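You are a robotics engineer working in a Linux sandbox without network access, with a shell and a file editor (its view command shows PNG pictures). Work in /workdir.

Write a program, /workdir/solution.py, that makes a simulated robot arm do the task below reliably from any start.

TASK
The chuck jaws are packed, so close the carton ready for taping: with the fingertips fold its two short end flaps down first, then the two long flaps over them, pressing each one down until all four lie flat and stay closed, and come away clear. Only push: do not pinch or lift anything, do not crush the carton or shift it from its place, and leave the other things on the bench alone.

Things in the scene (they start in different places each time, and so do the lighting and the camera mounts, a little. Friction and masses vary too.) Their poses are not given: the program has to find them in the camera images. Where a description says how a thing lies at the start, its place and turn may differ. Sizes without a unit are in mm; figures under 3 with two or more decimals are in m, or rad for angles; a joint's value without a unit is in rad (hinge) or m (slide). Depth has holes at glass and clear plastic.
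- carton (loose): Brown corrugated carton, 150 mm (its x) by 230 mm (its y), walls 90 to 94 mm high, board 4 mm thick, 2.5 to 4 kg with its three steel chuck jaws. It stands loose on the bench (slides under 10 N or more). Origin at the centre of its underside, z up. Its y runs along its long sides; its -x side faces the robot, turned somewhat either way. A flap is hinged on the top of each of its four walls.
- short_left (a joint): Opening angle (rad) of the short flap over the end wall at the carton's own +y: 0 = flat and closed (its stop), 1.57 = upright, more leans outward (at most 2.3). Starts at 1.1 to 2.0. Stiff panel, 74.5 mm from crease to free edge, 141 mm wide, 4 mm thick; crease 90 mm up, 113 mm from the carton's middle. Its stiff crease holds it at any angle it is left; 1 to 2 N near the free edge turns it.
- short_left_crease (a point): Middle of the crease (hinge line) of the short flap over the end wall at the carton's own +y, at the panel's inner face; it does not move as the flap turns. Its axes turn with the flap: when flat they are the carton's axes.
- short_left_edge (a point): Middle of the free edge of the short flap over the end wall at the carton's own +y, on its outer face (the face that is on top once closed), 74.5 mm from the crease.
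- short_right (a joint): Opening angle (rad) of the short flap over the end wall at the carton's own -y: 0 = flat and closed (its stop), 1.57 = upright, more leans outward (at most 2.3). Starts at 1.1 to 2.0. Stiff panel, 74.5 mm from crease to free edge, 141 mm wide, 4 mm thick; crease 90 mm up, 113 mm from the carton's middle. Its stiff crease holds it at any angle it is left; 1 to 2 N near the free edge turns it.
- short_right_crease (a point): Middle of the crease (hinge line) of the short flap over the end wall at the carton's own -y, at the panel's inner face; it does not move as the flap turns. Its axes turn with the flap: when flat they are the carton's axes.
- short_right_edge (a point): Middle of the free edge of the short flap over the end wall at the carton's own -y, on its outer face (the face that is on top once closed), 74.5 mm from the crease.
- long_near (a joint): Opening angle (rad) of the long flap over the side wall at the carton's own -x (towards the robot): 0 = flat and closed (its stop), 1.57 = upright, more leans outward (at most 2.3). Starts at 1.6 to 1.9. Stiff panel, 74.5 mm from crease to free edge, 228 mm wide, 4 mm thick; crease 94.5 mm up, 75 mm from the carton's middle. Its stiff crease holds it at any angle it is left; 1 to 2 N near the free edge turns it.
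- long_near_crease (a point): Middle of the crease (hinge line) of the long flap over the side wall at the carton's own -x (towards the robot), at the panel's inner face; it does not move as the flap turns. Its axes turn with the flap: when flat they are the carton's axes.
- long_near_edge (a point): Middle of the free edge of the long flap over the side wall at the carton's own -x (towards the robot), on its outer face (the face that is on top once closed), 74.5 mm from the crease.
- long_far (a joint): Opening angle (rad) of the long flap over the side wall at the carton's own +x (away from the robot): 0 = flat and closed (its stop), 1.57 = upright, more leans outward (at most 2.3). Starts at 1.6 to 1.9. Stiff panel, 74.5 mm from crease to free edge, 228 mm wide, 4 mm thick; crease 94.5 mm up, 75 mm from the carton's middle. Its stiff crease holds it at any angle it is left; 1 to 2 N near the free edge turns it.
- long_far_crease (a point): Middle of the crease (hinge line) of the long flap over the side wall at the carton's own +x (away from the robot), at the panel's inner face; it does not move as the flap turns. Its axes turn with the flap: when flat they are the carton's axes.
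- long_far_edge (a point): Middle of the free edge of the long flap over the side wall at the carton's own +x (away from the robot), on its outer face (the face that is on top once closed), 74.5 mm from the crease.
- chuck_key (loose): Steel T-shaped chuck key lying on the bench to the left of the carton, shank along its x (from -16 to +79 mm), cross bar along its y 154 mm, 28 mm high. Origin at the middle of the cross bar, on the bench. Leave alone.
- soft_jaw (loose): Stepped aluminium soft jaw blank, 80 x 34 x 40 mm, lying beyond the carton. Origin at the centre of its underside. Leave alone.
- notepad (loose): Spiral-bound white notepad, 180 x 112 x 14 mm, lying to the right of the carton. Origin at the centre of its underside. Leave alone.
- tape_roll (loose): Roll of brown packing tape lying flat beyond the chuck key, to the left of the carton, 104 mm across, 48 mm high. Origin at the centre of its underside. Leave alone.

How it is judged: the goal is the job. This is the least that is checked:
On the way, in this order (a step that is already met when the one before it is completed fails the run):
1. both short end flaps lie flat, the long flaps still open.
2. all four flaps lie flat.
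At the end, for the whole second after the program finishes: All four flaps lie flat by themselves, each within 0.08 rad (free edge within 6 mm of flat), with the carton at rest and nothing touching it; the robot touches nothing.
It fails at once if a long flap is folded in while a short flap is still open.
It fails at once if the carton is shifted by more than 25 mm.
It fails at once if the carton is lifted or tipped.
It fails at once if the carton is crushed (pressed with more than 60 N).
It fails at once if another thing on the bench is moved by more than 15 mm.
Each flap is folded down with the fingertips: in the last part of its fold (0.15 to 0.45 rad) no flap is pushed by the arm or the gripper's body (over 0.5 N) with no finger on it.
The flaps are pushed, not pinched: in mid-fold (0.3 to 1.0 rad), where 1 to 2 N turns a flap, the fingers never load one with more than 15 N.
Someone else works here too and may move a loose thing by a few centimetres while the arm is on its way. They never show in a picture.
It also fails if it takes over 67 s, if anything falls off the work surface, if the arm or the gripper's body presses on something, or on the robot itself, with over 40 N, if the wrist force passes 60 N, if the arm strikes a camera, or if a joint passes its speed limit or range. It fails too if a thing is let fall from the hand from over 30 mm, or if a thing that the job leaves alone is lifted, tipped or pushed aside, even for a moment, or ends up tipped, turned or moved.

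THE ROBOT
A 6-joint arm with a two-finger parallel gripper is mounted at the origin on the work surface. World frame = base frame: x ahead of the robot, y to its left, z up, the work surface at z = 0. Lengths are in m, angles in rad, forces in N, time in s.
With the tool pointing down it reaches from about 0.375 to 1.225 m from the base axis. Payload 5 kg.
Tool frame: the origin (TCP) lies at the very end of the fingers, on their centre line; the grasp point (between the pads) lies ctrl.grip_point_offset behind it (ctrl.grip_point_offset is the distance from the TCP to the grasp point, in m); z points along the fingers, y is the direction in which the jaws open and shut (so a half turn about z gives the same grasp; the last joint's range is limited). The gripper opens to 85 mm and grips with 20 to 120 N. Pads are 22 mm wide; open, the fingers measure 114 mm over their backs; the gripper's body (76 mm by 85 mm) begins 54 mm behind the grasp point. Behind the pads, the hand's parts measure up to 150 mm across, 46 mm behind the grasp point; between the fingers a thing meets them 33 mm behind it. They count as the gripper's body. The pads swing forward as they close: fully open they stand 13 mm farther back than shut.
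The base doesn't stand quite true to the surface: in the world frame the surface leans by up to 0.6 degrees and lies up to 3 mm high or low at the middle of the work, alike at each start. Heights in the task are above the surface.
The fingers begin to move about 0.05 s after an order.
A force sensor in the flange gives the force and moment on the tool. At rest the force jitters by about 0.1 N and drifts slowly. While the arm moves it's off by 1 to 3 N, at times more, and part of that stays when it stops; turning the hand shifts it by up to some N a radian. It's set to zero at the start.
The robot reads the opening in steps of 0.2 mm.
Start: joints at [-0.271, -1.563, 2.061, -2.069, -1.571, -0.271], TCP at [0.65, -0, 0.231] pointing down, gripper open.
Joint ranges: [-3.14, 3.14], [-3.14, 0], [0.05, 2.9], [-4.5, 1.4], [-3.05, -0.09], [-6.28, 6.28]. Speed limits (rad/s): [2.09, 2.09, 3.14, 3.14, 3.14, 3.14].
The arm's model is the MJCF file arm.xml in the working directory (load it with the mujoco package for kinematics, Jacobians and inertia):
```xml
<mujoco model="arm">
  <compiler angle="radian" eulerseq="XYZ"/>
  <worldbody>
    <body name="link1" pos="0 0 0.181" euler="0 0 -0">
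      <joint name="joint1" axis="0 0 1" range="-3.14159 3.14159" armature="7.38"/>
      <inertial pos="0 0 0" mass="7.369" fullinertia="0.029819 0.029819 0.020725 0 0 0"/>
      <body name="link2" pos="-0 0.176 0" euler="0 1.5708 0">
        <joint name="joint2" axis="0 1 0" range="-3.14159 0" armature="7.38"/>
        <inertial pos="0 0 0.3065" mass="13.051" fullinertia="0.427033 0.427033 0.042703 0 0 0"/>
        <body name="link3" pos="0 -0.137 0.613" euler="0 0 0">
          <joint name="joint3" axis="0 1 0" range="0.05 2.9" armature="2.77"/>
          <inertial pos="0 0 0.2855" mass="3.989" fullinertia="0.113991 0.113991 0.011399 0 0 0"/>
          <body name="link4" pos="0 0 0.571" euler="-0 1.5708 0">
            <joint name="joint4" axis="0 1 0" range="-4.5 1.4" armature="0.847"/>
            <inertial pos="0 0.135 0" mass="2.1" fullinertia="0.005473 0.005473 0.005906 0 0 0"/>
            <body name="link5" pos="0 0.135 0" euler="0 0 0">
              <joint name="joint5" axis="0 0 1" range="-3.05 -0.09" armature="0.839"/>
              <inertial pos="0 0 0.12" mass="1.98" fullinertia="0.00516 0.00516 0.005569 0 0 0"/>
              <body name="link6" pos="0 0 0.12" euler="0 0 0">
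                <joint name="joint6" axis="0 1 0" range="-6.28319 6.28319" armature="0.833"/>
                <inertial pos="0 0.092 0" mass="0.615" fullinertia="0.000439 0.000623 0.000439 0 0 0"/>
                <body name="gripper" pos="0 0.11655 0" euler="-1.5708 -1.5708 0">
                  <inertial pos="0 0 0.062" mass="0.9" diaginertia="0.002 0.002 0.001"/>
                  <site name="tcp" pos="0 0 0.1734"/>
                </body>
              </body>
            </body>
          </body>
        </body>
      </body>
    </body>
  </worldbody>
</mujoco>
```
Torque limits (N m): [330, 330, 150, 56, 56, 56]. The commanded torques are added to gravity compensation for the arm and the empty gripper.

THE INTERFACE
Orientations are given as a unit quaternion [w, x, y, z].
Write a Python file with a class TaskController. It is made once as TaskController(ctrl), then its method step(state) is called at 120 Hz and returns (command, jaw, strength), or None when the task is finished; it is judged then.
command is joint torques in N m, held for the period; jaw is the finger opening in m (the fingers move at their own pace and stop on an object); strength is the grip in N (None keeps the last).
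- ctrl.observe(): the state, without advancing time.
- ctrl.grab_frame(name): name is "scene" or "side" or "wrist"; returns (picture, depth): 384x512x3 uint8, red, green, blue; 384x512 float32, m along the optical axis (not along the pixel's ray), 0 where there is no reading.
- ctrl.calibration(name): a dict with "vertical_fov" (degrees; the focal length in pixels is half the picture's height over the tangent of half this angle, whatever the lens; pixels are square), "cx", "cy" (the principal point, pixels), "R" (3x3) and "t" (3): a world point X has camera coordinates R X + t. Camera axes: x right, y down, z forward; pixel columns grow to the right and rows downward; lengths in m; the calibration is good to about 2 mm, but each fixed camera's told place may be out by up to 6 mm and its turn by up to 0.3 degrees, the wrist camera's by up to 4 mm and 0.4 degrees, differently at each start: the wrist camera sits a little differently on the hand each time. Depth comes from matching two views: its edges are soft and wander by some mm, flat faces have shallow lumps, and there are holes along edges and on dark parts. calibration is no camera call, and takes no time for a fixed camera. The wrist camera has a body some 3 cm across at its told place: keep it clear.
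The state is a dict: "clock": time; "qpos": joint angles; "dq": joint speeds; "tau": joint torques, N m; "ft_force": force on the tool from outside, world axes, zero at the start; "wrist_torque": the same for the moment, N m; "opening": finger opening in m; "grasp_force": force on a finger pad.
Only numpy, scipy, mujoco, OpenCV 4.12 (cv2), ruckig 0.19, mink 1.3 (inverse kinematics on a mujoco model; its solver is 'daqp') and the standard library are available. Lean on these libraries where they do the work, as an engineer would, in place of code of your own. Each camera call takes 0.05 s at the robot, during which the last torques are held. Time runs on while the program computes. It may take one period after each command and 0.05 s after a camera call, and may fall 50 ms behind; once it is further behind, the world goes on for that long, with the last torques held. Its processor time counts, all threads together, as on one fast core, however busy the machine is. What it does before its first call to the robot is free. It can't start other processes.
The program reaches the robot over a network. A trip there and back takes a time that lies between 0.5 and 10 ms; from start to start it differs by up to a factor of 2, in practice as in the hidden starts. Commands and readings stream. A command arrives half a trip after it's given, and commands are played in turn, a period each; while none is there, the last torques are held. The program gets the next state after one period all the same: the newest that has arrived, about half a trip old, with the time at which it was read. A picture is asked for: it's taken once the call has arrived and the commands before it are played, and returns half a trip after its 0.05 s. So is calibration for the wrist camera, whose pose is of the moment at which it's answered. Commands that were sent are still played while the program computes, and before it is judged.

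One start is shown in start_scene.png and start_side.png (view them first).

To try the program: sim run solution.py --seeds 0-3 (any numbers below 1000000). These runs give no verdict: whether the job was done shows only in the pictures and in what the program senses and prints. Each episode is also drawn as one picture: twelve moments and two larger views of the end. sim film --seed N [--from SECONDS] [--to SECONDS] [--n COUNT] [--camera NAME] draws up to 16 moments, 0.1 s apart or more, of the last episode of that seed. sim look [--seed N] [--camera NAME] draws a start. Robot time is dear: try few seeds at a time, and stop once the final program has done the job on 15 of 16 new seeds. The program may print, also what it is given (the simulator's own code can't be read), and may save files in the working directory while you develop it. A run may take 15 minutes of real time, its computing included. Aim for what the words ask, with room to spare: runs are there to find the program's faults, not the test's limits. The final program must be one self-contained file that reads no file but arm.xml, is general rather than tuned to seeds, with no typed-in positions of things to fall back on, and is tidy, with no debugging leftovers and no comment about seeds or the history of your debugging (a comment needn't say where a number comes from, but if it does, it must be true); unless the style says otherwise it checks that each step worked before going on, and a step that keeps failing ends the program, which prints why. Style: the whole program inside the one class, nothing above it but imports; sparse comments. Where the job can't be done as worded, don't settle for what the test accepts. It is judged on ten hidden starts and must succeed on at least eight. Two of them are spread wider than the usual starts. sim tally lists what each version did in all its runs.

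View /workdir/start_scene.png

View /workdir/start_side.png

```bash
cd /workdir; ls -la; cat arm.xml; sim --help; nproc; python -V; python -c "import matplotlib"
```

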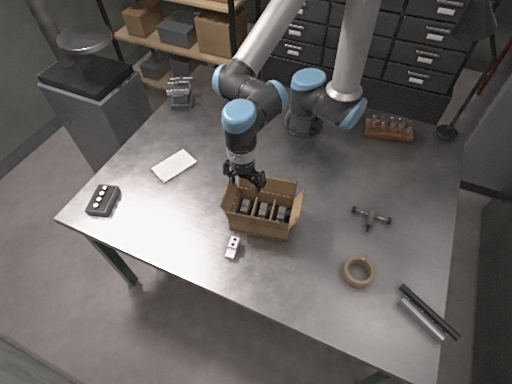

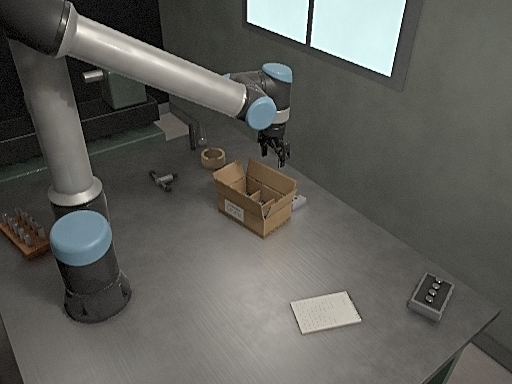

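```text
total 560
drwxr-xr-x  3 agent agent   4096 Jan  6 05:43 .
drwxr-xr-x 23 root  root    4096 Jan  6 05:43 ..
-rw-r--r--  1 agent agent   1916 Jan  1  1970 arm.xml
drwxr-xr-x  2 agent agent   4096 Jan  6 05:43 pics
-rw-r--r--  1 agent agent 262696 Jan  1  1970 start_scene.png
-rw-r--r--  1 agent agent 286856 Jan  1  1970 start_side.png
<mujoco model="arm">
  <compiler angle="radian" eulerseq="XYZ"/>
  <worldbody>
    <body name="link1" pos="0 0 0.181" euler="0 0 -0">
      <joint name="joint1" axis="0 0 1" range="-3.14159 3.14159" armature="7.38"/>
      <inertial pos="0 0 0" mass="7.369" fullinertia="0.029819 0.029819 0.020725 0 0 0"/>
      <body name="link2" pos="-0 0.176 0" euler="0 1.5708 0">
        <joint name="joint2" axis="0 1 0" range="-3.14159 0" armature="7.38"/>
        <inertial pos="0 0 0.3065" mass="13.051" fullinertia="0.427033 0.427033 0.042703 0 0 0"/>
        <body name="link3" pos="0 -0.137 0.613" euler="0 0 0">
          <joint name="joint3" axis="0 1 0" range="0.05 2.9" armature="2.77"/>
          <inertial pos="0 0 0.2855" mass="3.989" fullinertia="0.113991 0.113991 0.011399 0 0 0"/>
          <body name="link4" pos="0 0 0.571" euler="-0 1.5708 0">
            <joint name="joint4" axis="0 1 0" range="-4.5 1.4" armature="0.847"/>
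            <inertial pos="0 0.135 0" mass="2.1" fullinertia="0.005473 0.005473 0.005906 0 0 0"/>
            <body name="link5" pos="0 0.135 0" euler="0 0 0">
              <joint name="joint5" axis="0 0 1" range="-3.05 -0.09" armature="0.839"/>
              <inertial pos="0 0 0.12" mass="1.98" fullinertia="0.00516 0.00516 0.005569 0 0 0"/>
              <body name="link6" pos="0 0 0.12" euler="0 0 0">
                <joint name="joint6" axis="0 1 0" range="-6.28319 6.28319" armature="0.833"/>
                <inertial pos="0 0.092 0" mass="0.615" fullinertia="0.000439 0.000623 0.000439 0 0 0"/>
                <body name="gripper" pos="0 0.11655 0" euler="-1.5708 -1.5708 0">
                  <inertial pos="0 0 0.062" mass="0.9" diaginertia="0.002 0.002 0.001"/>
                  <site name="tcp" pos="0 0 0.1734"/>
                </body>
              </body>
            </body>
          </body>
        </body>
      </body>
    </body>
  </worldbody>
</mujoco>usage: sim [-h] {run,look,film,tally} ...

positional arguments:
  {run,look,film,tally}

options:
  -h, --help            show this help message and exit
4
Python 3.13.15
Traceback (most recent call last):
  File "<string>", line 1, in <module>
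    import matplotlib
ModuleNotFoundError: No module named 'matplotlib'
```

```bash
cd /workdir; sim run --help; sim look --help; sim film --help; sim tally; ls pics
mkdir -p dev; cat > dev/cap.py <<'E'
import numpy as np, pickle, time, os
class TaskController:
    def __init__(s, ctrl):
        s.c=ctrl; st=ctrl.observe(); print(st, ctrl.grip_point_offset, [a for a in dir(ctrl) if a[0]!='_'])
        d={'st':st}
        for n in ('scene','side','wrist'):
            d[n]=(ctrl.grab_frame(n),ctrl.calibration(n)); print(n,d[n][1])
        i=0
        while os.path.exists(f'/workdir/dev/cap{i}.pkl'): i+=1
        pickle.dump(d,open(f'/workdir/dev/cap{i}.pkl','wb'))
    def step(s,st):
        print(st['clock']); return None
E
sim run dev/cap.py --seeds 0-2
```

```text
usage: sim run [-h] [--seeds SEEDS] [--film] program

positional arguments:
  program

options:
  -h, --help     show this help message and exit
  --seeds SEEDS
  --film
usage: sim look [-h] [--seed SEED] [--camera CAMERA]

options:
  -h, --help       show this help message and exit
  --seed SEED
  --camera CAMERA
usage: sim film [-h] [--seed SEED] [--from START] [--to STOP] [--n N]
                [--camera CAMERA]

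options:
  -h, --help       show this help message and exit
  --seed SEED
  --from START
  --to STOP
  --n N
  --camera CAMERA
no runs yet
seed 0: ran (1.47 s)
  peaks (forces smoothed over 0.04 s; joint_speed as a share of its limit): {'wrist_N': 0.38, 'joint_speed': 0.0}
  printed:
    {'clock': 0.0, 'qpos': array([-0.27100959, -1.56292338,  2.06205788, -2.06851528, -1.57080038,
           -0.27102415]), 'dq': array([ 4.12510246e-04, -2.40883660e-04, -8.34501282e-04, -3.46713578e-04,
           -6.90913875e-04, -2.69595647e-05]), 'tau': array([ 2.65736008e-02, -4.19401688e+01, -4.15011425e+01, -4.13182348e+00,
            3.19005701e-03,  5.39074872e-03]), 'ft_force': array([0., 0., 0.]), 'wrist_torque': array([-3.50165655e-05, -4.92694264e-04,  2.98035884e-04]), 'grasp_force': 0.0, 'opening': 0.085491} 0.0187 ['Unreachable', 'calibration', 'grab_frame', 'grip_point_offset', 'observe']
    scene {'vertical_fov': 60.95847735278142, 'cx': 256.86039385357526, 'cy': 193.92759208982457, 'R': array([[-0.4287833 ,  0.90337925,  0.00712805],
           [ 0.73188841,  0.35199011, -0.58347435],
           [-0.52960762, -0.24496711, -0.81210029]]), 't': array([ 0.24897067, -0.36118261,  1.66127288])}
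    side {'vertical_fov': 48.23816198060205, 'cx': 261.44204554455683, 'cy': 192.95333767610546, 'R': array([[ 0.7832656 , -0.62166632,  0.00509721],
           [-0.37110875, -0.47412327, -0.79842684],
           [ 0.49877179,  0.62348866, -0.60207026]]), 't': array([-0.4791242 ,  0.30581629,  1.28366431])}
    wrist {'vertical_fov': 51.41010544032863, 'cx': 256.33433597243896, 'cy': 196.9237024133558, 'R': array([[ 5.96200894e-04, -9.99999602e-01, -6.64059093e-04],
           [-9.61222224e-01, -7.56212042e-04,  2.75773938e-01],
           [-2.75774330e-01,  4.73891690e-04, -9.61222292e-01]]), 't': array([-0.00163842,  0.58804364,  0.55641369])}
    0.1667
seed 1: ran (1.48 s)
  peaks (forces smoothed over 0.04 s; joint_speed as a share of its limit): {'wrist_N': 0.38, 'joint_speed': 0.0}
  printed:
    {'clock': 0.0, 'qpos': array([-0.27099831, -1.56291304,  2.06204214, -2.06852651, -1.57079719,
           -0.27099432]), 'dq': array([-1.57526462e-04,  1.60952464e-04, -7.12922279e-04, -3.79464417e-05,
            8.95320348e-04,  6.92295853e-04]), 'tau': array([ 2.94918424e-02, -4.19578154e+01, -4.14944821e+01, -4.12982498e+00,
            1.80607670e-02,  1.25396426e-02]), 'ft_force': array([0., 0., 0.]), 'wrist_torque': array([0.00571061, 0.00380685, 0.00215182]), 'grasp_force': 0.0, 'opening': 0.085491} 0.0187 ['Unreachable', 'calibration', 'grab_frame', 'grip_point_offset', 'observe']
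    scene {'vertical_fov': 60.95847735278142, 'cx': 256.86039385357526, 'cy': 193.92759208982457, 'R': array([[-0.3931396 ,  0.91945998,  0.00588294],
           [ 0.74204402,  0.32104588, -0.58847278],
           [-0.54296586, -0.22698656, -0.80849563]]), 't': array([ 0.22184757, -0.37627548,  1.63388842])}
    side {'vertical_fov': 48.23816198060205, 'cx': 261.44204554455683, 'cy': 192.95333767610546, 'R': array([[ 0.76883909, -0.63902323, -0.02314662],
           [-0.40399322, -0.45736786, -0.79221469],
           [ 0.49565707,  0.6184367 , -0.60980335]]), 't': array([-0.45926182,  0.32828805,  1.28634928])}
    wrist {'vertical_fov': 51.41010544032863, 'cx': 256.33433597243896, 'cy': 196.9237024133558, 'R': array([[ 5.96063632e-04, -9.99999602e-01, -6.64484889e-04],
           [-9.61222271e-01, -7.56197444e-04,  2.75773772e-01],
           [-2.75774165e-01,  4.74338958e-04, -9.61222339e-01]]), 't': array([-0.00163647,  0.58804424,  0.55641318])}
    0.1833
seed 2: ran (1.47 s)
  peaks (forces smoothed over 0.04 s; joint_speed as a share of its limit): {'wrist_N': 0.38, 'joint_speed': 0.0}
  printed:
    {'clock': 0.0, 'qpos': array([-0.27098312, -1.56291266,  2.0620494 , -2.06851633, -1.57080947,
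           -0.27098527]), 'dq': array([-0.00026032, -0.00035371,  0.00051519,  0.00029378,  0.0004959 ,
           -0.00063309]), 'tau': array([ 2.66219445e-02, -4.19696776e+01, -4.15016684e+01, -4.13209175e+00,
            4.41114179e-03, -9.68581391e-03]), 'ft_force': array([0., 0., 0.]), 'wrist_torque': array([-8.76642916e-05,  8.29626388e-04,  6.25615826e-04]), 'grasp_force': 0.0, 'opening': 0.085491} 0.0187 ['Unreachable', 'calibration', 'grab_frame', 'grip_point_offset', 'observe']
    scene {'vertical_fov': 60.95847735278142, 'cx': 256.86039385357526, 'cy': 193.92759208982457, 'R': array([[-0.4245158 ,  0.90532978, -0.01281863],
           [ 0.73320534,  0.33543   , -0.59152061],
           [-0.53122148, -0.26050853, -0.80618797]]), 't': array([ 0.26814097, -0.37320593,  1.66166484])}
    side {'vertical_fov': 48.23816198060205, 'cx': 261.44204554455683, 'cy': 192.95333767610546, 'R': array([[ 0.77102975, -0.63674869,  0.00801475],
           [-0.38804291, -0.47978041, -0.78691388],
           [ 0.5049117 ,  0.60362394, -0.61701079]]), 't': array([-0.48384477,  0.32180319,  1.29417206])}
    wrist {'vertical_fov': 51.41010544032863, 'cx': 256.33433597243896, 'cy': 196.9237024133558, 'R': array([[ 5.96200894e-04, -9.99999602e-01, -6.64059093e-04],
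           [-9.61222224e-01, -7.56212042e-04,  2.75773938e-01],
           [-2.75774330e-01,  4.73891690e-04, -9.61222292e-01]]), 't': array([-0.00163729,  0.58804331,  0.5564138 ])}
    0.1667
3 run
```

```bash
cd /workdir; ls pics dev; cat > dev/v.py <<'E'
import pickle,numpy as np,cv2
rows=[]
for i in range(3):
    d=pickle.load(open(f'dev/cap{i}.pkl','rb'))
    r=[]
    for n in ('scene','side','wrist'):
        (im,dp),c=d[n]
        f=192/np.tan(np.radians(c['vertical_fov']/2))
        v,u=np.mgrid[:384,:512]
        P=(np.stack([(u-c['cx'])/f*dp,(v-c['cy'])/f*dp,dp],-1)-c['t'])@c['R']
        h=cv2.applyColorMap(np.clip((P[...,2]+.02)/.22*255,0,255).astype('u1'),cv2.COLORMAP_TURBO);h[dp==0]=0
        r.append(np.vstack([im[...,::-1],h]))
        print(n,-c['R'].T@c['t'])
    cv2.imwrite(f'dev/v{i}.png',np.hstack(r))
E
python dev/v.py
```

View /workdir/dev/v0.png

View /workdir/dev/v1.png

```text
dev:
cap.py
cap0.pkl
cap1.pkl
cap2.pkl

pics:
scene [1.27017871 0.31530632 1.1222924 ]
side [-0.15551046 -0.9348859   1.05562741]
wrist [ 0.71868592 -0.00145629  0.37266924]
scene [1.25092262 0.30917499 1.13660472]
side [-0.15148294 -0.95321091  1.01947023]
wrist [ 0.71868621 -0.00145741  0.37266905]
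scene [1.25357567 0.28769244 1.09825865]
side [-0.15186352 -0.93885617  1.03386435]
wrist [ 0.71868658 -0.00145572  0.37266852]
```

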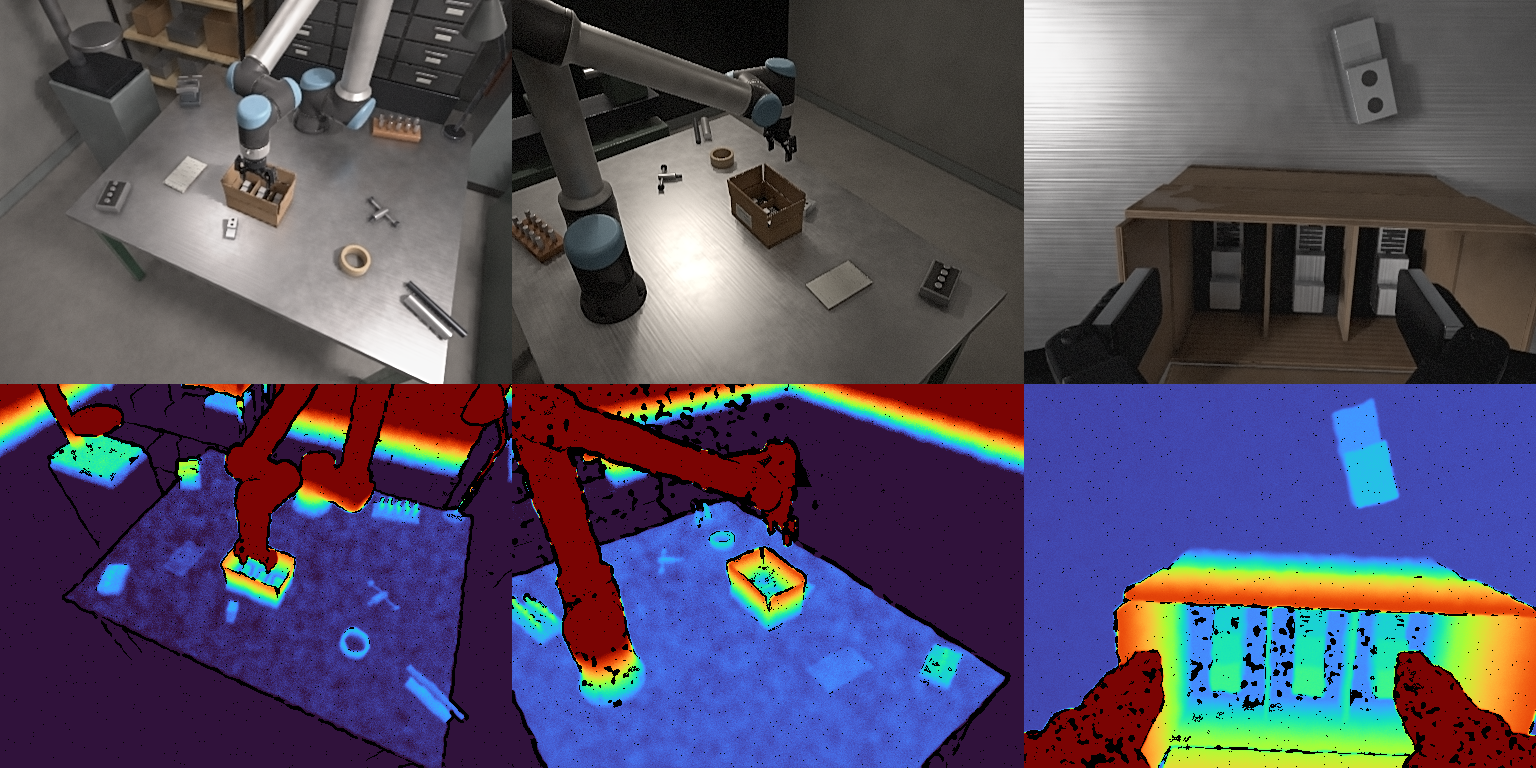

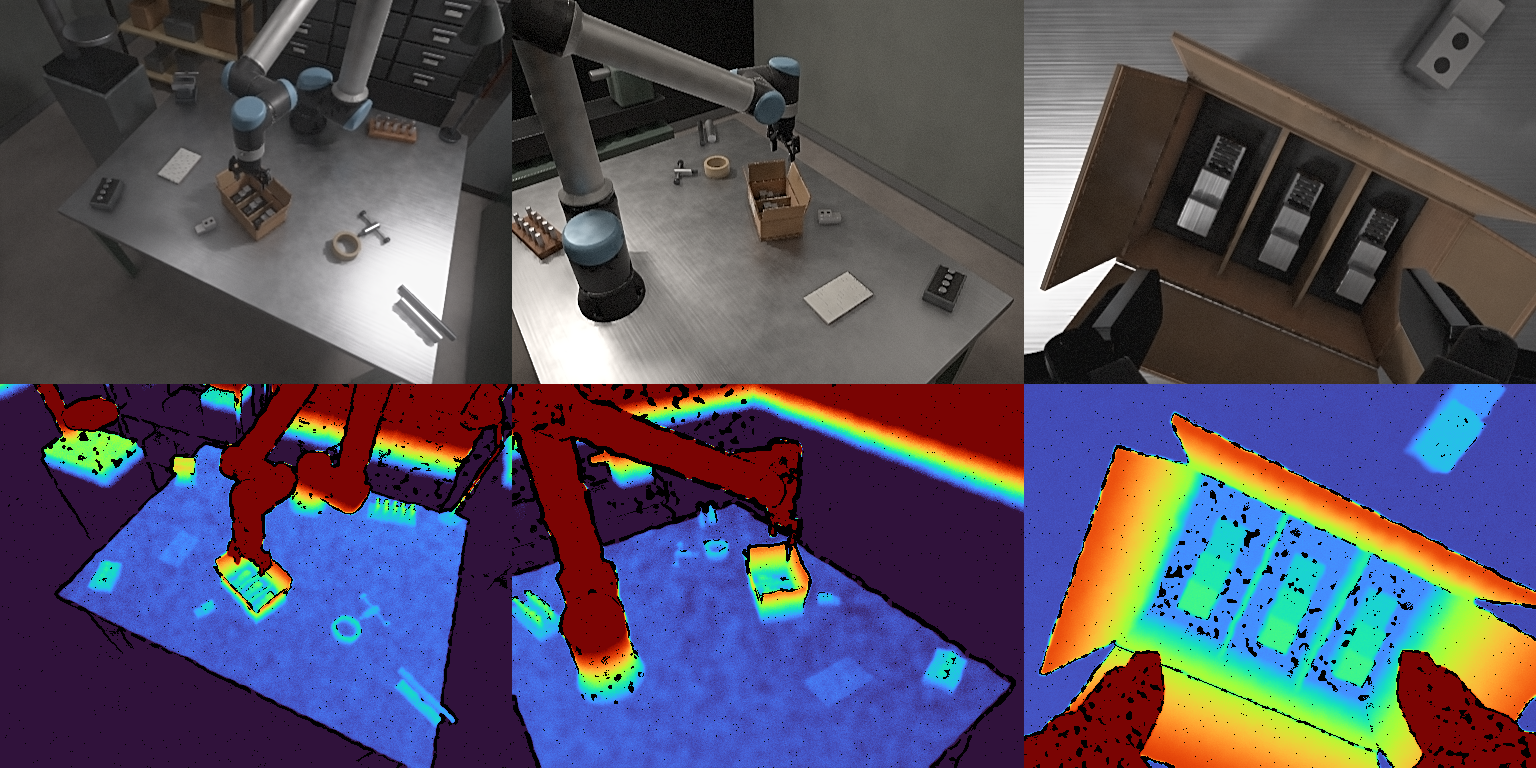

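```bash
cd /workdir; cat > solution.py <<'E'
import cv2
import mink
import mujoco
import numpy as np
import ruckig
from scipy.interpolate import PchipInterpolator
from scipy.ndimage import gaussian_filter1d
from scipy.optimize import least_squares
from scipy.spatial.transform import Rotation


class TaskController:
    """Closes the carton's flaps one by one, pushing with the shut fingertips.

    The carton estimate is [x, y, z, yaw, four flap angles]; flaps are indexed as in NAMES.
    """

    DT = 1 / 120
    TIME_LIMIT = 67.0
    TORQUE_LIMIT = np.array([330, 330, 150, 56, 56, 56])
    BANDWIDTH = 24.0
    FIXED_CAMERAS = ("scene", "side")

    NAMES = ("short_left", "short_right", "long_near", "long_far")
    OUTWARD = np.array([[0, 1, 0], [0, -1, 0], [-1, 0, 0], [1, 0, 0]], float)
    ALONG = np.cross(OUTWARD, [0, 0, 1])
    CREASE_OUT = np.array([0.113, 0.113, 0.075, 0.075])
    CREASE_UP = np.array([0.090, 0.090, 0.0945, 0.0945])
    FLAP_HALF_WIDTH = np.array([0.0705, 0.0705, 0.114, 0.114])
    WALL_OUT = np.array([0.115, 0.115, 0.075, 0.075])
    WALL_HALF_WIDTH = np.array([0.075, 0.075, 0.115, 0.115])
    FLAP_LENGTH = 0.0745
    BOARD = 0.004

    # The jaws stay lined up with the carton's y: finger backs meet short flaps, finger sides long ones.
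    TIP_HALF_WIDTH = np.array([0.012, 0.012, 0.011, 0.011])
    OVERLAP = 0.017
    CLEARANCE = 0.020
    TRAVEL_HEIGHT = 0.205
    VIEW_HEIGHT = 0.32
    PRESS_FORCE = 7.0
    BUMP_FORCE = 9.0
    FLAT = 0.05
    ATTEMPTS = 3

    class Failure(Exception):
        pass

    def __init__(self, ctrl):
        self.ctrl = ctrl
        self.model = mujoco.MjModel.from_xml_path("arm.xml")
        self.model.opt.gravity[:] = 0
        self.data = mujoco.MjData(self.model)
        self.ik = mink.Configuration(self.model)
        self.ik_task = mink.FrameTask("tcp", "site", position_cost=1.0, orientation_cost=0.5)
        self.ik_limits = [mink.ConfigurationLimit(self.model)]
        self.rng = np.random.default_rng(0)

        self.state = ctrl.observe()
        self.q_ref = np.array(self.state["qpos"], float)
        self.dq_ref = np.zeros(6)
        self.integral = np.zeros(6)
        self.force = np.zeros(3)
        self.ik.update(self.q_ref)
        start = self.ik.get_transform_frame_to_world("tcp", "site")
        self.down = start.rotation().as_matrix()
        self.target = np.append(start.translation(), 0.0)

        self.carton = None
        self.camera_shift = {}
        self.job = self.run()

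    def step(self, state):
        self.state = state
        self.force += 0.35 * (np.asarray(state["ft_force"]) - self.force)
        try:
            next(self.job)
        except StopIteration:
            return None
        return self.servo(), 0.0, 20.0

    # ---- the job ----

    def run(self):
        try:
            yield from self.find_carton()
            for flap in range(4):
                yield from self.close_flap(flap)
            for flap in (2, 3):
                yield from self.close_flap(flap)
            print("carton closed; flap angles", np.round(self.carton[4:], 3))
        except self.Failure as failure:
            print("giving up:", failure)
            yield from self.rise()

    def find_carton(self):
        yield from self.wait(0.05)
        yield from self.look(self.FIXED_CAMERAS)
        for _ in range(self.ATTEMPTS):
            yield from self.move_to(self.view_pose())
            yield from self.wait(0.2)
            before = self.carton.copy()
            clouds = self.capture(self.FIXED_CAMERAS + ("wrist",))
            self.carton = self.estimate(clouds)
            self.carton = self.refine(self.carton, {"wrist": clouds["wrist"]}, free=4)
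            if self.displacement(before) < 0.05 and self.align_cameras(clouds):
                self.carton = self.estimate(self.capture(self.FIXED_CAMERAS + ("wrist",)))
                return
        raise self.Failure("the cameras do not agree on where the carton is")

    def close_flap(self, flap):
        name, folds = self.NAMES[flap], 0
        while self.carton[4 + flap] > self.FLAT:
            if folds == self.ATTEMPTS:
                raise self.Failure(f"{name} still stands at {self.carton[4 + flap]:.2f} rad")
            if self.state["clock"] > self.TIME_LIMIT - 11:
                raise self.Failure(f"no time left to fold {name}")
            if (yield from self.approach(flap)):
                yield from self.fold(flap)
            folds += 1
            yield from self.rise()
            yield from self.move_to(self.view_pose())
            yield from self.look(self.FIXED_CAMERAS + ("wrist",))

    def approach(self, flap):
        """Lower the fingers outside the flap, checking before and after that the carton stayed put."""
        for _ in range(self.ATTEMPTS):
            start = self.start_pose(flap)
            yield from self.move_to(self.at_height(start, self.TRAVEL_HEIGHT))
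            if (yield from self.carton_moved()):
                continue
            if not (yield from self.follow([start], 0.10, self.BUMP_FORCE)):
                print(f"touched something on the way down to {self.NAMES[flap]}")
                return False
            if not (yield from self.carton_moved()):
                return True
            yield from self.rise()
        return False

    def fold(self, flap):
        angles = np.linspace(self.carton[4 + flap], min(0.12, self.carton[4 + flap]), 24)
        if not (yield from self.follow([self.push_pose(flap, a) for a in angles], 0.075, self.BUMP_FORCE)):
            print(f"{self.NAMES[flap]} resisted; backing off")
            yield from self.follow([self.target + self.to_world(0.008 * self.OUTWARD[flap] + [0, 0, 0.004])], 0.05)
            return
        yield from self.follow([self.push_pose(flap, 0.0) - [0, 0, 0.010, 0]], 0.012,
                               self.PRESS_FORCE, self.free_force)
        yield from self.wait(0.25)

    def carton_moved(self):
        before = self.carton.copy()
        yield from self.look(self.FIXED_CAMERAS)
        if self.displacement(before) > 0.008:
            print("the carton has moved; lining up again")
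            return True
        self.carton = before
        return False

    def displacement(self, before):
        change = self.carton - before
        return np.linalg.norm(change[:2]) + self.WALL_OUT[0] * abs(change[3])

    # ---- tool poses, as [x, y, z, yaw] with the tool pointing down ----

    def to_world(self, vector):
        return np.append(self.turn(self.carton[3]) @ vector, 0.0)

    def at_height(self, pose, height):
        return np.array([pose[0], pose[1], self.carton[2] + height, pose[3]])

    def view_pose(self):
        return self.carton[:4] + self.to_world([-0.02, 0, self.VIEW_HEIGHT])

    def push_pose(self, flap, angle):
        """Past upright the finger's flank carries the free edge; below it the tip rides on the panel."""
        reach = self.FLAP_LENGTH - (self.OVERLAP if angle < np.pi / 2 else 0.0)
        drop = 0.0 if angle < np.pi / 2 else self.OVERLAP
        out = -reach * np.cos(angle) + self.BOARD * np.sin(angle)
        up = reach * np.sin(angle) + self.BOARD * np.cos(angle) - drop
        tip = (self.CREASE_OUT[flap] + out + self.TIP_HALF_WIDTH[flap]) * self.OUTWARD[flap]
        return self.carton[:4] + self.to_world(tip + [0, 0, self.CREASE_UP[flap] + up])

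    def start_pose(self, flap):
        angle = self.carton[4 + flap]
        away = self.OUTWARD[flap] * np.sin(min(angle, np.pi / 2)) + [0, 0, max(np.cos(angle), 0.0)]
        return self.push_pose(flap, angle) + self.to_world(self.CLEARANCE * away)

    @staticmethod
    def turn(yaw):
        return Rotation.from_rotvec([0, 0, yaw]).as_matrix()

    # ---- motion ----

    def servo(self):
        q, dq = self.state["qpos"], self.state["dq"]
        pose = mink.SE3.from_rotation_and_translation(
            mink.SO3.from_matrix(self.turn(self.target[3]) @ self.down), self.target[:3])
        self.ik_task.set_target(pose)
        dq_ref = mink.solve_ik(self.ik, [self.ik_task], self.DT, "daqp", 1e-8, limits=self.ik_limits)
        self.ik.integrate_inplace(dq_ref, self.DT)
        ddq_ref = np.clip((dq_ref - self.dq_ref) / self.DT, -10, 10)
        error = self.q_ref - q
        w = self.BANDWIDTH
        self.integral = np.clip(self.integral + 3 * w * w * error * self.DT, -2, 2)
        self.data.qpos[:], self.data.qvel[:] = q, dq
        self.data.qacc[:] = ddq_ref + w * w * error + 1.6 * w * (self.dq_ref - dq) + self.integral
        self.model.opt.disableflags |= mujoco.mjtDisableBit.mjDSBL_CONSTRAINT
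        mujoco.mj_inverse(self.model, self.data)
        self.q_ref, self.dq_ref = self.ik.q.copy(), dq_ref
        return np.clip(self.data.qfrc_inverse, -self.TORQUE_LIMIT, self.TORQUE_LIMIT)

    def wait(self, seconds):
        for _ in range(round(seconds / self.DT)):
            yield

    def move_to(self, pose):
        if not (yield from self.follow([pose], 0.35, 25.0)):
            raise self.Failure("the hand hit something in transit")

    def rise(self):
        if self.carton is not None and self.target[2] < self.carton[2] + self.TRAVEL_HEIGHT:
            yield from self.follow([self.at_height(self.target, self.TRAVEL_HEIGHT)], 0.25)

    def follow(self, poses, speed, force_limit=np.inf, baseline=None):
        """Move smoothly through the poses; False if the force limit stopped the move short."""
        if baseline is None:
            baseline = self.free_force = self.force.copy()
        poses = np.vstack([self.target, poses])
        steps = np.linalg.norm(np.diff(poses, axis=0) * [1, 1, 1, 0.3], axis=1)
        distance = np.append(0.0, np.cumsum(steps + 1e-9))
        path = PchipInterpolator(distance, poses)
        timing, request, output = ruckig.Ruckig(1, self.DT), ruckig.InputParameter(1), ruckig.OutputParameter(1)
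        request.target_position = [distance[-1]]
        request.max_velocity, request.max_acceleration, request.max_jerk = [speed], [0.9], [8.0]
        result = ruckig.Result.Working
        while result == ruckig.Result.Working:
            if np.linalg.norm(self.force - baseline) > force_limit:
                return False
            result = timing.update(request, output)
            output.pass_to_input(request)
            self.target = path(output.new_position[0])
            yield
        return True

    # ---- perception ----

    def look(self, cameras):
        yield from self.wait(0.2)
        self.carton = self.estimate(self.capture(cameras))

    def capture(self, cameras):
        """Per camera: world points at the carton's heights, without the hand, and the camera's place."""
        clouds = {}
        for name in cameras:
            _, depth = self.ctrl.grab_frame(name)
            calibration = self.ctrl.calibration(name)
            points, eye = self.unproject(depth, calibration, 3 if name == "wrist" else 1)
            if name in self.camera_shift:
                points += self.camera_shift[name]
            elif name != "wrist":
                bench = (np.abs(points[:, 2]) < 0.03) & (np.linalg.norm(points[:, :2] - self.target[:2], axis=1) < 0.3)
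                points[:, 2] -= np.median(points[bench, 2])
            radius = np.linalg.norm(points[:, :2], axis=1)
            points = points[(points[:, 2] > 0.03) & (points[:, 2] < 0.185) & (radius > 0.25) & (radius < 1.25)]
            above_tip = points[:, 2] - self.target[2]
            hand = (above_tip > -0.012) & (np.linalg.norm(points[:, :2] - self.target[:2], axis=1)
                                           < np.interp(above_tip, [0.02, 0.06], [0.028, 0.08]))
            clouds[name] = (points[~hand], eye)
        return clouds

    @staticmethod
    def unproject(depth, calibration, stride):
        focal = depth.shape[0] / 2 / np.tan(np.radians(calibration["vertical_fov"]) / 2)
        spread = cv2.morphologyEx(depth, cv2.MORPH_GRADIENT, np.ones((3, 3), np.uint8))
        smooth = (depth > 0) & (depth < 2.2) & (spread < 12 * depth / focal)
        rows, columns = (stride * index for index in np.nonzero(smooth[::stride, ::stride]))
        z = depth[rows, columns]
        points = np.column_stack([(columns - calibration["cx"]) * z / focal, (rows - calibration["cy"]) * z / focal, z])
        rotation, translation = np.asarray(calibration["R"]), np.asarray(calibration["t"])
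        return (points - translation) @ rotation, -translation @ rotation

    def estimate(self, clouds):
        points = np.vstack([cloud for cloud, _ in clouds.values()])
        carton = np.zeros(8) if self.carton is None else self.carton.copy()
        carton[[0, 1, 3]] = self.match_walls(points)
        for _ in range(2):
            carton[4:] = self.vote_angles(carton, points)
            carton = self.refine(carton, clouds)
        return carton

    def match_walls(self, points):
        """Coarse x, y and yaw: slide the walls' outline over a top view of the points at wall height."""
        if self.carton is None:
            centre, half, yaws = np.array([0.7, 0.0]), 0.6, np.arange(-1.3, 1.31, 0.065)
        else:
            centre, half, yaws = self.carton[:2], 0.26, self.carton[3] + np.arange(-0.42, 0.43, 0.06)
        cell = 0.005
        edges = np.arange(-half, half + cell / 2, cell)
        walls = points[(points[:, 2] > 0.05) & (points[:, 2] < 0.1), :2] - centre
        view = np.minimum(np.histogram2d(*walls.T, [edges, edges])[0], 3).astype(np.float32)
        grid = np.stack(np.mgrid[-34:35, -34:35], axis=-1) * cell
        best = (0.0,)
        for yaw in yaws:
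            outside = np.max(np.abs(grid @ self.turn(yaw)[:2, :2]) - (self.WALL_OUT[[2, 0]] - self.BOARD / 2), axis=-1)
            outline = np.exp(-(outside / 0.008) ** 2) - 0.5 * ((outside > 0.015) & (outside < 0.035))
            score = cv2.filter2D(view, -1, outline.astype(np.float32), borderType=cv2.BORDER_CONSTANT)
            index = np.unravel_index(score.argmax(), score.shape)
            best = max(best, (score[index], *(centre + edges[list(index)] + cell / 2), yaw))
        if best[0] < 60:
            raise self.Failure("cannot see the carton")
        return best[1:]

    def vote_angles(self, carton, points):
        """Coarse flap angles: the commonest bearing of the points around each crease."""
        local = (points - carton[:3]) @ self.turn(carton[3])
        angles = np.zeros(4)
        edges = np.arange(-0.1, 2.5, 0.04)
        # Long flaps are judged in the strip that the closed short flaps leave uncovered.
        for flap, strip in enumerate((0.05, 0.05, 0.03, 0.03)):
            inward = self.CREASE_OUT[flap] - local @ self.OUTWARD[flap]
            up = local[:, 2] - self.CREASE_UP[flap]
            radius = np.hypot(inward, up)
            near = (np.abs(local @ self.ALONG[flap]) < strip) & (radius > 0.03) & (radius < 0.08)
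            votes = gaussian_filter1d(np.histogram(np.arctan2(up, inward)[near], edges)[0].astype(float), 1.5)
            angles[flap] = edges[votes.argmax()] + 0.02 if near.sum() > 15 else carton[4 + flap]
        return angles

    def distances(self, carton, points, eye):
        """Distance from each point to the nearest wall or flap face that is turned to its camera."""
        rotation = self.turn(carton[3])
        local, eye = (points - carton[:3]) @ rotation, (eye - carton[:3]) @ rotation
        # Walls are treated as upright panels hinged at the bench.
        angles = np.append(carton[4:], [np.pi / 2] * 4)[:, None]
        outward, along, z = np.tile(self.OUTWARD, (2, 1)), np.tile(self.ALONG, (2, 1)), np.array([0, 0, 1])
        hinge = (np.append(self.CREASE_OUT, self.WALL_OUT - self.BOARD)[:, None] * outward
                 + np.append(self.CREASE_UP, np.zeros(4))[:, None] * z)
        radial = -np.cos(angles) * outward + np.sin(angles) * z
        normal = np.sin(angles) * outward + np.cos(angles) * z
        length = np.append([self.FLAP_LENGTH] * 4, self.CREASE_UP)
        half_width = np.append(self.FLAP_HALF_WIDTH, self.WALL_HALF_WIDTH)
        plane = np.sum(hinge * normal, axis=1)
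        depth = local @ normal.T - plane - self.BOARD * (eye @ normal.T > plane)
        beyond = np.abs(local @ radial.T - np.sum(hinge * radial, axis=1) - length / 2) - length / 2
        beside = np.abs(local @ along.T) - half_width
        return np.sqrt(np.min(depth ** 2 + np.maximum(beyond, 0) ** 2 + np.maximum(beside, 0) ** 2, axis=1))

    def near_model(self, carton, cloud, count):
        points, eye = cloud
        points = points[np.linalg.norm(points[:, :2] - carton[:2], axis=1) < 0.22]
        points = self.rng.permutation(points)[:3 * count]
        return points[self.distances(carton, points, eye) < 0.015][:count], eye

    def refine(self, carton, clouds, free=8):
        """Robust fit of the first `free` numbers of the carton estimate."""
        samples = [self.near_model(carton, cloud, 1200 if name == "wrist" else 500) for name, cloud in clouds.items()]
        points = np.vstack([sample for sample, _ in samples])
        eyes = np.vstack([np.broadcast_to(eye, sample.shape) for sample, eye in samples])
        if len(points) < 150:
            raise self.Failure("too little of the carton is in view")
        scale = np.array([1, 1, 1, 8, 15, 15, 15, 15])[:free]
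        fit = least_squares(lambda x: self.distances(np.append(x, carton[free:]), points, eyes), carton[:free],
                            loss="cauchy", f_scale=0.002, x_scale=0.005 * scale, max_nfev=15, ftol=1e-4)
        return np.append(fit.x, carton[free:])

    def align_cameras(self, clouds):
        """Find the shift that brings each fixed camera into line with the wrist camera."""
        return True
E
cat > dev/off.py <<'E'
import pickle,sys,time,numpy as np,cv2
sys.path.insert(0,'.')
from solution import TaskController as T
np.set_printoptions(precision=4,suppress=True,linewidth=160)
class C:
    def __init__(s,d): s.d=d
    def observe(s): return s.d['st']
    def grab_frame(s,n): return s.d[n][0]
    def calibration(s,n): return s.d[n][1]
def draw(t,car,cl):
    ims=[]
    col={'scene':(0,0,255),'side':(0,160,0),'wrist':(255,0,0)}
    for ax,other,strip,fl in((1,0,.05,(0,1)),(0,1,.03,(2,3))):
        im=np.full((420,760,3),255,'u1'); px=lambda a,z:(int(380+a*2000),int(400-z*2000))
        for n,(p,e) in cl.items():
            l=(p-car[:3])@t.turn(car[3]); l=l[abs(l[:,other])<strip]
            for q in l: cv2.circle(im,px(q[ax],q[2]),1,col[n],-1)
        for f in fl:
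            s=t.OUTWARD[f,ax];a=car[4+f]
            for th in(0,.004):
                h=np.array([t.CREASE_OUT[f]+th*np.sin(a),t.CREASE_UP[f]+th*np.cos(a)]);e=h+.0745*np.array([-np.cos(a),np.sin(a)])
                cv2.line(im,px(s*h[0],h[1]),px(s*e[0],e[1]),(0,0,0))
                cv2.line(im,px(s*(t.WALL_OUT[f]-th),0),px(s*(t.WALL_OUT[f]-th),t.CREASE_UP[f]),(0,0,0))
        ims.append(im)
    return np.hstack(ims)
if __name__=='__main__':
  out=[]
  for i in range(3):
    d=pickle.load(open(f'dev/cap{i}.pkl','rb')); t=T(C(d))
    t0=time.process_time();cl=t.capture(('scene','side'));t1=time.process_time()
    t.carton=t.estimate(cl);print(t.carton,t1-t0,time.process_time()-t1)
    cl=t.capture(('scene','side','wrist'));t1=time.process_time()
    t.carton=t.estimate(cl);print(t.carton,time.process_time()-t1)
    for n in cl: print(' ',n,len(cl[n][0]),t.refine(t.carton,{n:cl[n]}))
    out.append(draw(t,t.refine(t.carton,{'wrist':cl['wrist']},4),cl))
  cv2.imwrite('dev/o.png',np.vstack(out))
E
OMP_NUM_THREADS=1 python dev/off.py
```

View /workdir/dev/o.png

```text
[ 0.5649 -0.0217 -0.0025 -0.0277  1.6497  1.752   1.4753  1.5896] 0.0583855860000001 0.2835079679999999
[ 0.5653 -0.0258 -0.0004 -0.0385  1.6311  1.7556  1.5004  1.6113] 0.14641414399999997
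  scene 8768 [ 0.5637 -0.0228 -0.0071 -0.0316  1.6296  1.7484  1.6328  1.6006]
  side 4406 [ 0.5736 -0.0212 -0.0048 -0.0467  1.6248  1.7359  1.6241  1.6259]
  wrist 5106 [ 0.5653 -0.0267 -0.0004 -0.0401  1.637   1.7443  1.6125  1.6121]
[ 0.6038 -0.0101  0.0005 -0.4405  1.8054  1.9092  1.7767  1.7901] 0.05415692899999991 0.21445202400000007
[ 0.6058 -0.0107 -0.     -0.4398  1.8402  1.9264  1.766   1.8436] 0.10302611399999995
  scene 8482 [ 0.6037 -0.0092 -0.0001 -0.4419  1.8175  1.8871  1.7612  6.586 ]
  side 4601 [ 0.6038 -0.0118  0.0017 -0.4367  1.8215  1.9249  1.766   1.7721]
  wrist 7226 [ 0.6065 -0.0107 -0.0006 -0.4417  1.8337  1.9295  1.7697  1.8355]
[ 0.4921  0.2225 -0.0027  0.6579  1.413   1.485   1.8346  1.7335] 0.0702762739999998 0.25371099100000016
[ 0.4895  0.2265 -0.0034  0.6563  1.3123  1.4811  1.853   1.6881] 0.1915108299999999
  scene 9707 [0.4901 0.2221 0.003  0.6555 1.373  1.4831 1.8929 1.7092]
  side 4501 [ 0.4958  0.2232 -0.01    0.6587  1.4526  1.4859  1.7894  1.7247]
  wrist 1408 [ 0.4866  0.2244 -0.0016  0.6589  1.78    1.4794  1.8589  1.1324]
```

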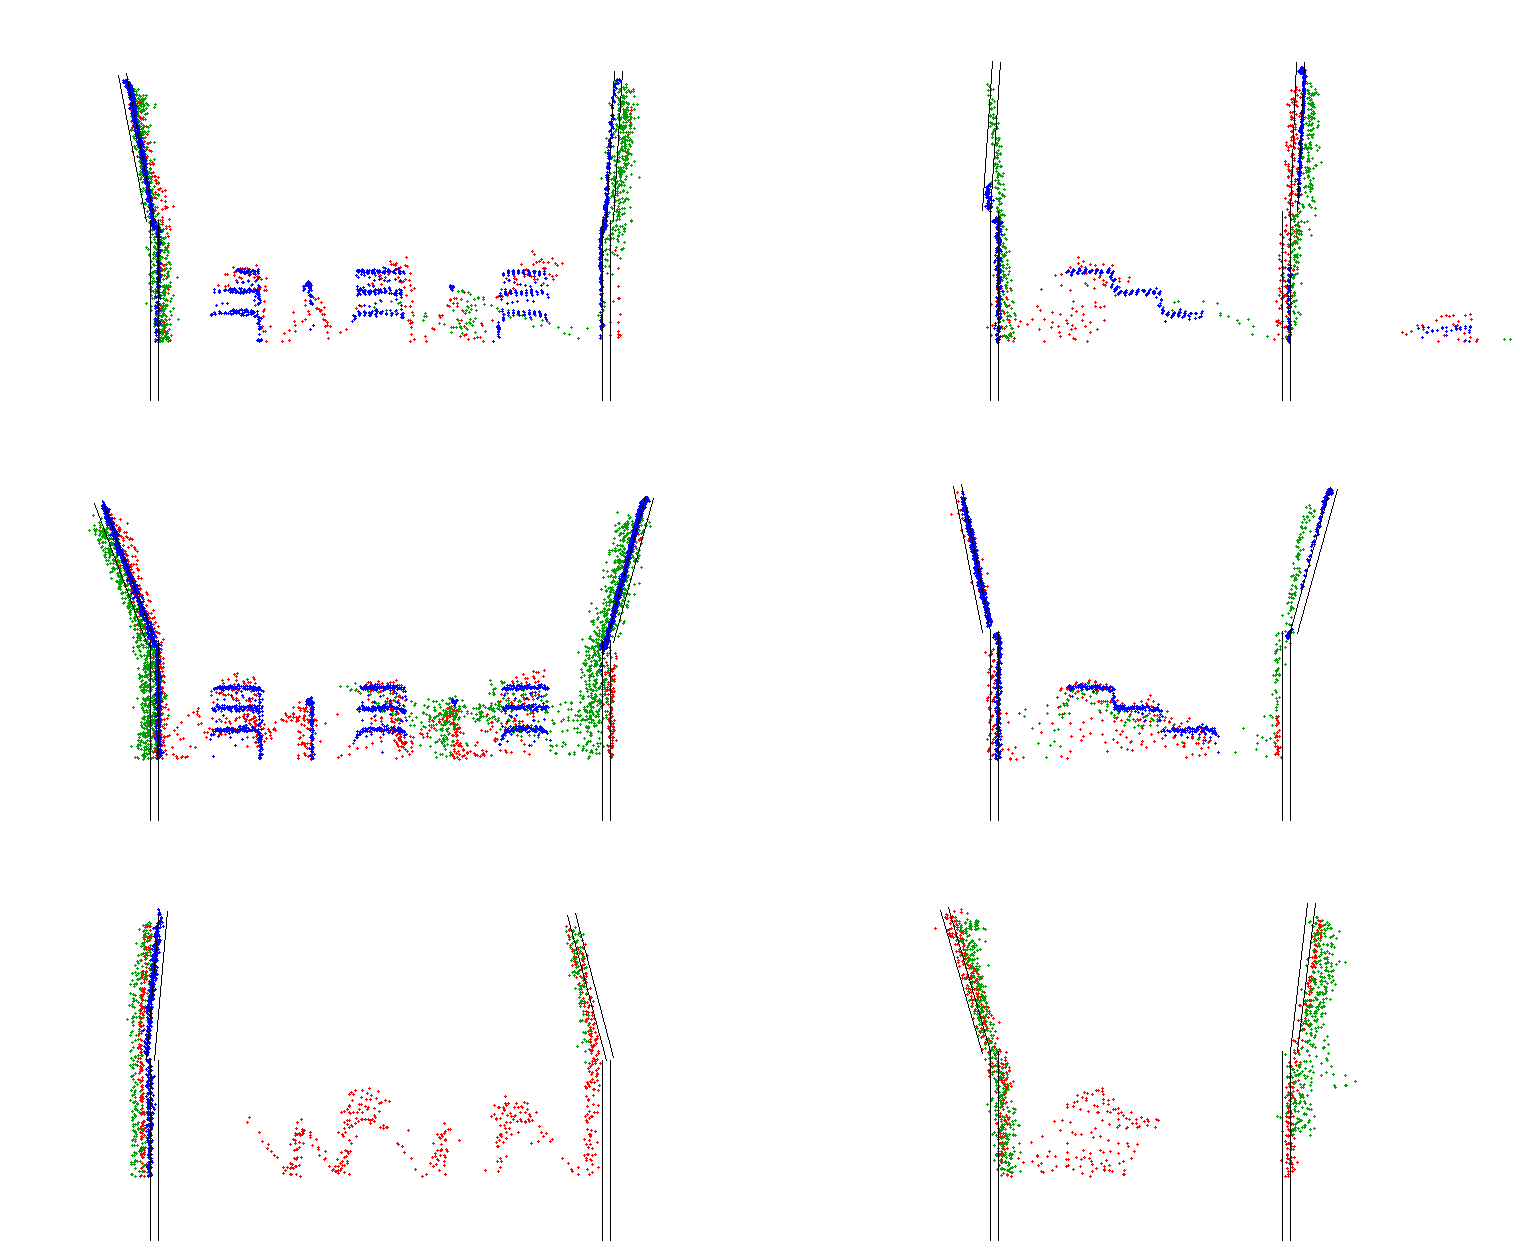

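```bash
cd /workdir; python - <<'E'
s=open('solution.py').read()
def rep(a,b):
    global s
    assert s.count(a)==1,a
    s=s.replace(a,b)
def between(a,b,new):
    global s
    i=s.index(a); j=s.index(b,i) if b else len(s)
    s=s[:i]+new+s[j:]
between("    def find_carton","    def close_flap",'''    def find_carton(self):
        yield from self.look(self.FIXED_CAMERAS)
        for _ in range(self.ATTEMPTS):
            before = self.carton.copy()
            yield from self.move_to(self.view_pose())
            clouds = yield from self.look(self.ALL_CAMERAS)
            if self.displacement(before) < 0.03:
                self.align_cameras(clouds)
                return
        raise self.Failure("the carton does not stay in one place")

''')
rep('''    FIXED_CAMERAS = ("scene", "side")
''','''    FIXED_CAMERAS = ("scene", "side")
    ALL_CAMERAS = ("wrist", "scene", "side")
''')
rep('self.look(self.FIXED_CAMERAS + ("wrist",))','self.look(self.ALL_CAMERAS)')
rep("        self.camera_shift = {}\n","        self.bench = 0.0\n        self.camera_shift = {name: np.zeros(2) for name in self.ALL_CAMERAS}\n")
rep("        self.force = np.zeros(3)\n","        self.force = np.zeros(3)\n        self.free_force = np.zeros(3)\n")
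rep("        self.model.opt.disableflags |= mujoco.mjtDisableBit.mjDSBL_CONSTRAINT\n","")
rep("        self.model.opt.gravity[:] = 0\n","        self.model.opt.gravity[:] = 0\n        self.model.opt.disableflags |= mujoco.mjtDisableBit.mjDSBL_CONSTRAINT\n")
rep('''        self.carton = self.estimate(self.capture(cameras))
''','''        clouds = self.capture(cameras)
        self.carton = self.estimate(clouds)
        return clouds
''')
between("            if name in self.camera_shift:","            radius = np.linalg.norm(points[:, :2], axis=1)",'''            bench = self.bench_height(points)
            if name == "wrist":
                self.bench = bench
            points += np.append(self.camera_shift[name], self.bench - bench)
''')
rep('''    @staticmethod
    def unproject''','''    def bench_height(self, points):
        """Height of the bench plane under the carton, as one camera sees it."""
        offset = points[:, :2] - (self.target if self.carton is None else self.carton)[:2]
        near = (np.abs(points[:, 2]) < 0.03) & (np.linalg.norm(offset, axis=1) < 0.3)
        if near.sum() < 200:
            raise self.Failure("cannot see the bench")
        design, heights = np.column_stack([np.ones(near.sum()), offset[near]]), points[near, 2]
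        plane = np.array([np.median(heights), 0.0, 0.0])
        for band in (0.008, 0.004):
            inliers = np.abs(design @ plane - heights) < band
            plane = np.linalg.lstsq(design[inliers], heights[inliers])[0]
        return plane[0]

    @staticmethod
    def unproject''')
rep('''        carton[[0, 1, 3]] = self.match_walls(points)
''','''        carton[[0, 1, 3]] = self.match_walls(points)
        carton[2] = self.bench
''')
rep("carton = self.refine(carton, clouds)","carton = self.refine(carton, clouds, [0, 1, 3, 4, 5, 6, 7])")
between("    def refine",None,'''    def refine(self, carton, clouds, free):
        """Robust fit of the entries `free` of the carton estimate; what is not seen stays as it was."""
        samples = [self.near_model(carton, cloud, 1200 if name == "wrist" else 500) for name, cloud in clouds.items()]
        points = np.vstack([sample for sample, _ in samples])
        eyes = np.vstack([np.broadcast_to(eye, sample.shape) for sample, eye in samples])
        if len(points) < 100:
            raise self.Failure("too little of the carton is in view")
        basis = np.diag([1.0, 1, 1, 8, 15, 15, 15, 15])[:, free]
        fit = least_squares(lambda x: np.append(self.distances(carton + basis @ x, points, eyes), x),
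                            np.zeros(len(free)), loss="cauchy", f_scale=0.002, x_scale=0.005, max_nfev=15, ftol=1e-4)
        return carton + basis @ fit.x

    def align_cameras(self, clouds):
        """Shift the fixed cameras' points into line with the wrist camera's."""
        self.carton = self.refine(self.carton, {"wrist": clouds["wrist"]}, [0, 1, 3])
        for name in self.FIXED_CAMERAS:
            seen = self.refine(self.carton, {name: clouds[name]}, [0, 1])
            self.camera_shift[name] += self.carton[:2] - seen[:2]
''')
open('solution.py','w').write(s)
E
cat > dev/mk.py <<'E'
s=open('/workdir/solution.py').read().replace('class TaskController:','class Base:')
s+='''

import pickle,os,time
np.set_printoptions(precision=4,suppress=True,linewidth=170)
class Rec:
    def __init__(s,c): s.c=c; s.fr=[]
    def observe(s): return s.c.observe()
    def grab_frame(s,n): s.last=s.c.grab_frame(n); return s.last
    def calibration(s,n):
        k=s.c.calibration(n); s.fr.append((n,s.last,k)); return k
class TaskController(Base):
    def __init__(s,c):
        s.log=[]; s.looks=[]; super().__init__(Rec(c))
    def look(s,cams):
        prev=None if s.carton is None else s.carton.copy(); sh={k:v.copy() for k,v in s.camera_shift.items()}; b=s.bench
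        r=yield from super().look(cams)
        s.looks.append(dict(t=s.state['clock'],prev=prev,shift=sh,bench=b,target=s.target.copy(),car=s.carton.copy(),fr=s.ctrl.fr)); s.ctrl.fr=[]
        print('%.1f'%s.state['clock'],len(cams),s.carton); return r
    def fold(s,f):
        i=len(s.log)
        yield from super().fold(f)
        F=np.array([l[7:10] for l in s.log[i:]]); n=np.linalg.norm(F-F[0],axis=1)
        h=np.array([l[6] for l in s.log[i:]])-s.push_pose(f,0)[2]
        print('   fold',f,'mid %.1f peak %.1f end %.1f dz %.1f/%.1f mm'%(n[h>.012].max(initial=0),n.max(),n[-1],1e3*h[-1],1e3*(s.target[2]-s.push_pose(f,0)[2])))
    def step(s,st):
        r=super().step(st)
        s.data.qpos[:]=st['qpos']; mujoco.mj_kinematics(s.model,s.data)
        s.log.append(np.r_[st['clock'],s.target[:3],s.data.site_xpos[0],s.force,s.q_ref-st['qpos'],s.integral])
        if r is None:
            i=0
            while os.path.exists(f'/workdir/dev/log{i}.pkl'): i+=1
            pickle.dump((np.array(s.log),s.looks),open(f'/workdir/dev/log{i}.pkl','wb')); print('log',i,s.camera_shift)
        return r
'''
open('/workdir/dev/dbg.py','w').write(s)
E
sed -i 's/t.refine(t.carton,{n:cl\[n\]})/t.refine(t.carton,{n:cl[n]},[0,1,3])/; s/t.refine(t.carton,{.wrist.:cl\[.wrist.\]},4)/t.carton/; s/(.scene.,.side.,.wrist.)/t.ALL_CAMERAS/' dev/off.py; python dev/off.py && python dev/mk.py && sim run dev/dbg.py --seeds 1
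```

```text
[ 0.5648 -0.0218  0.     -0.0241  1.6596  1.7511  1.4639  1.5883] 0.19346903400000004 0.4150284849999999
[ 0.5653 -0.0257 -0.0027 -0.0376  1.6226  1.7509  1.5089  1.6098] 0.4309662730000001
  wrist 5106 [ 0.5653 -0.0262 -0.0027 -0.0383  1.6226  1.7509  1.5089  1.6098]
  scene 8439 [ 0.5631 -0.0241 -0.0027 -0.0254  1.6226  1.7509  1.5089  1.6098]
  side 4172 [ 0.5731 -0.0208 -0.0027 -0.0493  1.6226  1.7509  1.5089  1.6098]
[ 0.6037 -0.0097  0.     -0.4393  1.7976  1.9174  1.7709  1.8063] 0.25919140400000007 0.39273167099999995
[ 0.6059 -0.0107 -0.0022 -0.4389  1.8291  1.9155  1.7623  1.8314] 0.3670879120000001
  wrist 7226 [ 0.6064 -0.0109 -0.0022 -0.4422  1.8291  1.9155  1.7623  1.8314]
  scene 8020 [ 0.6035 -0.0088 -0.0022 -0.4448  1.8291  1.9155  1.7623  1.8314]
  side 4458 [ 0.6031 -0.0112 -0.0022 -0.4441  1.8291  1.9155  1.7623  1.8314]
[0.4917 0.2222 0.     0.655  1.4006 1.4851 1.8356 1.7491] 0.2310519879999995 0.48222715400000027
[ 0.4892  0.2263 -0.0013  0.6566  1.2834  1.4776  1.8714  1.7062] 0.5310519930000002
  wrist 1408 [ 0.4865  0.2244 -0.0013  0.6587  1.2834  1.4776  1.8714  1.7062]
  scene 9435 [ 0.4898  0.2224 -0.0013  0.6488  1.2834  1.4776  1.8714  1.7062]
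  side 4329 [ 0.4958  0.2247 -0.0013  0.6559  1.2834  1.4776  1.8714  1.7062]
seed 1: ran (3.82 s, 0.26 s of it while the program computed)
  peaks (forces smoothed over 0.04 s; joint_speed as a share of its limit): {'wrist_N': 32.83, 'joint_speed': 0.29}
  printed:
    0.2 2 [0.4916 0.2228 0.     0.6532 1.4161 1.4963 1.87   1.767 ]
    2.2 3 [0.4903 0.2236 0.0033 0.6584 1.3813 1.4791 1.8471 1.7125]
    giving up: the hand hit something in transit
    log 0 {'wrist': array([0., 0.]), 'scene': array([0.0021, 0.0015]), 'side': array([-0.0048, -0.003 ])}
seed 1 drawn, picture: /workdir/pics/film_4_1.png
1 run
```

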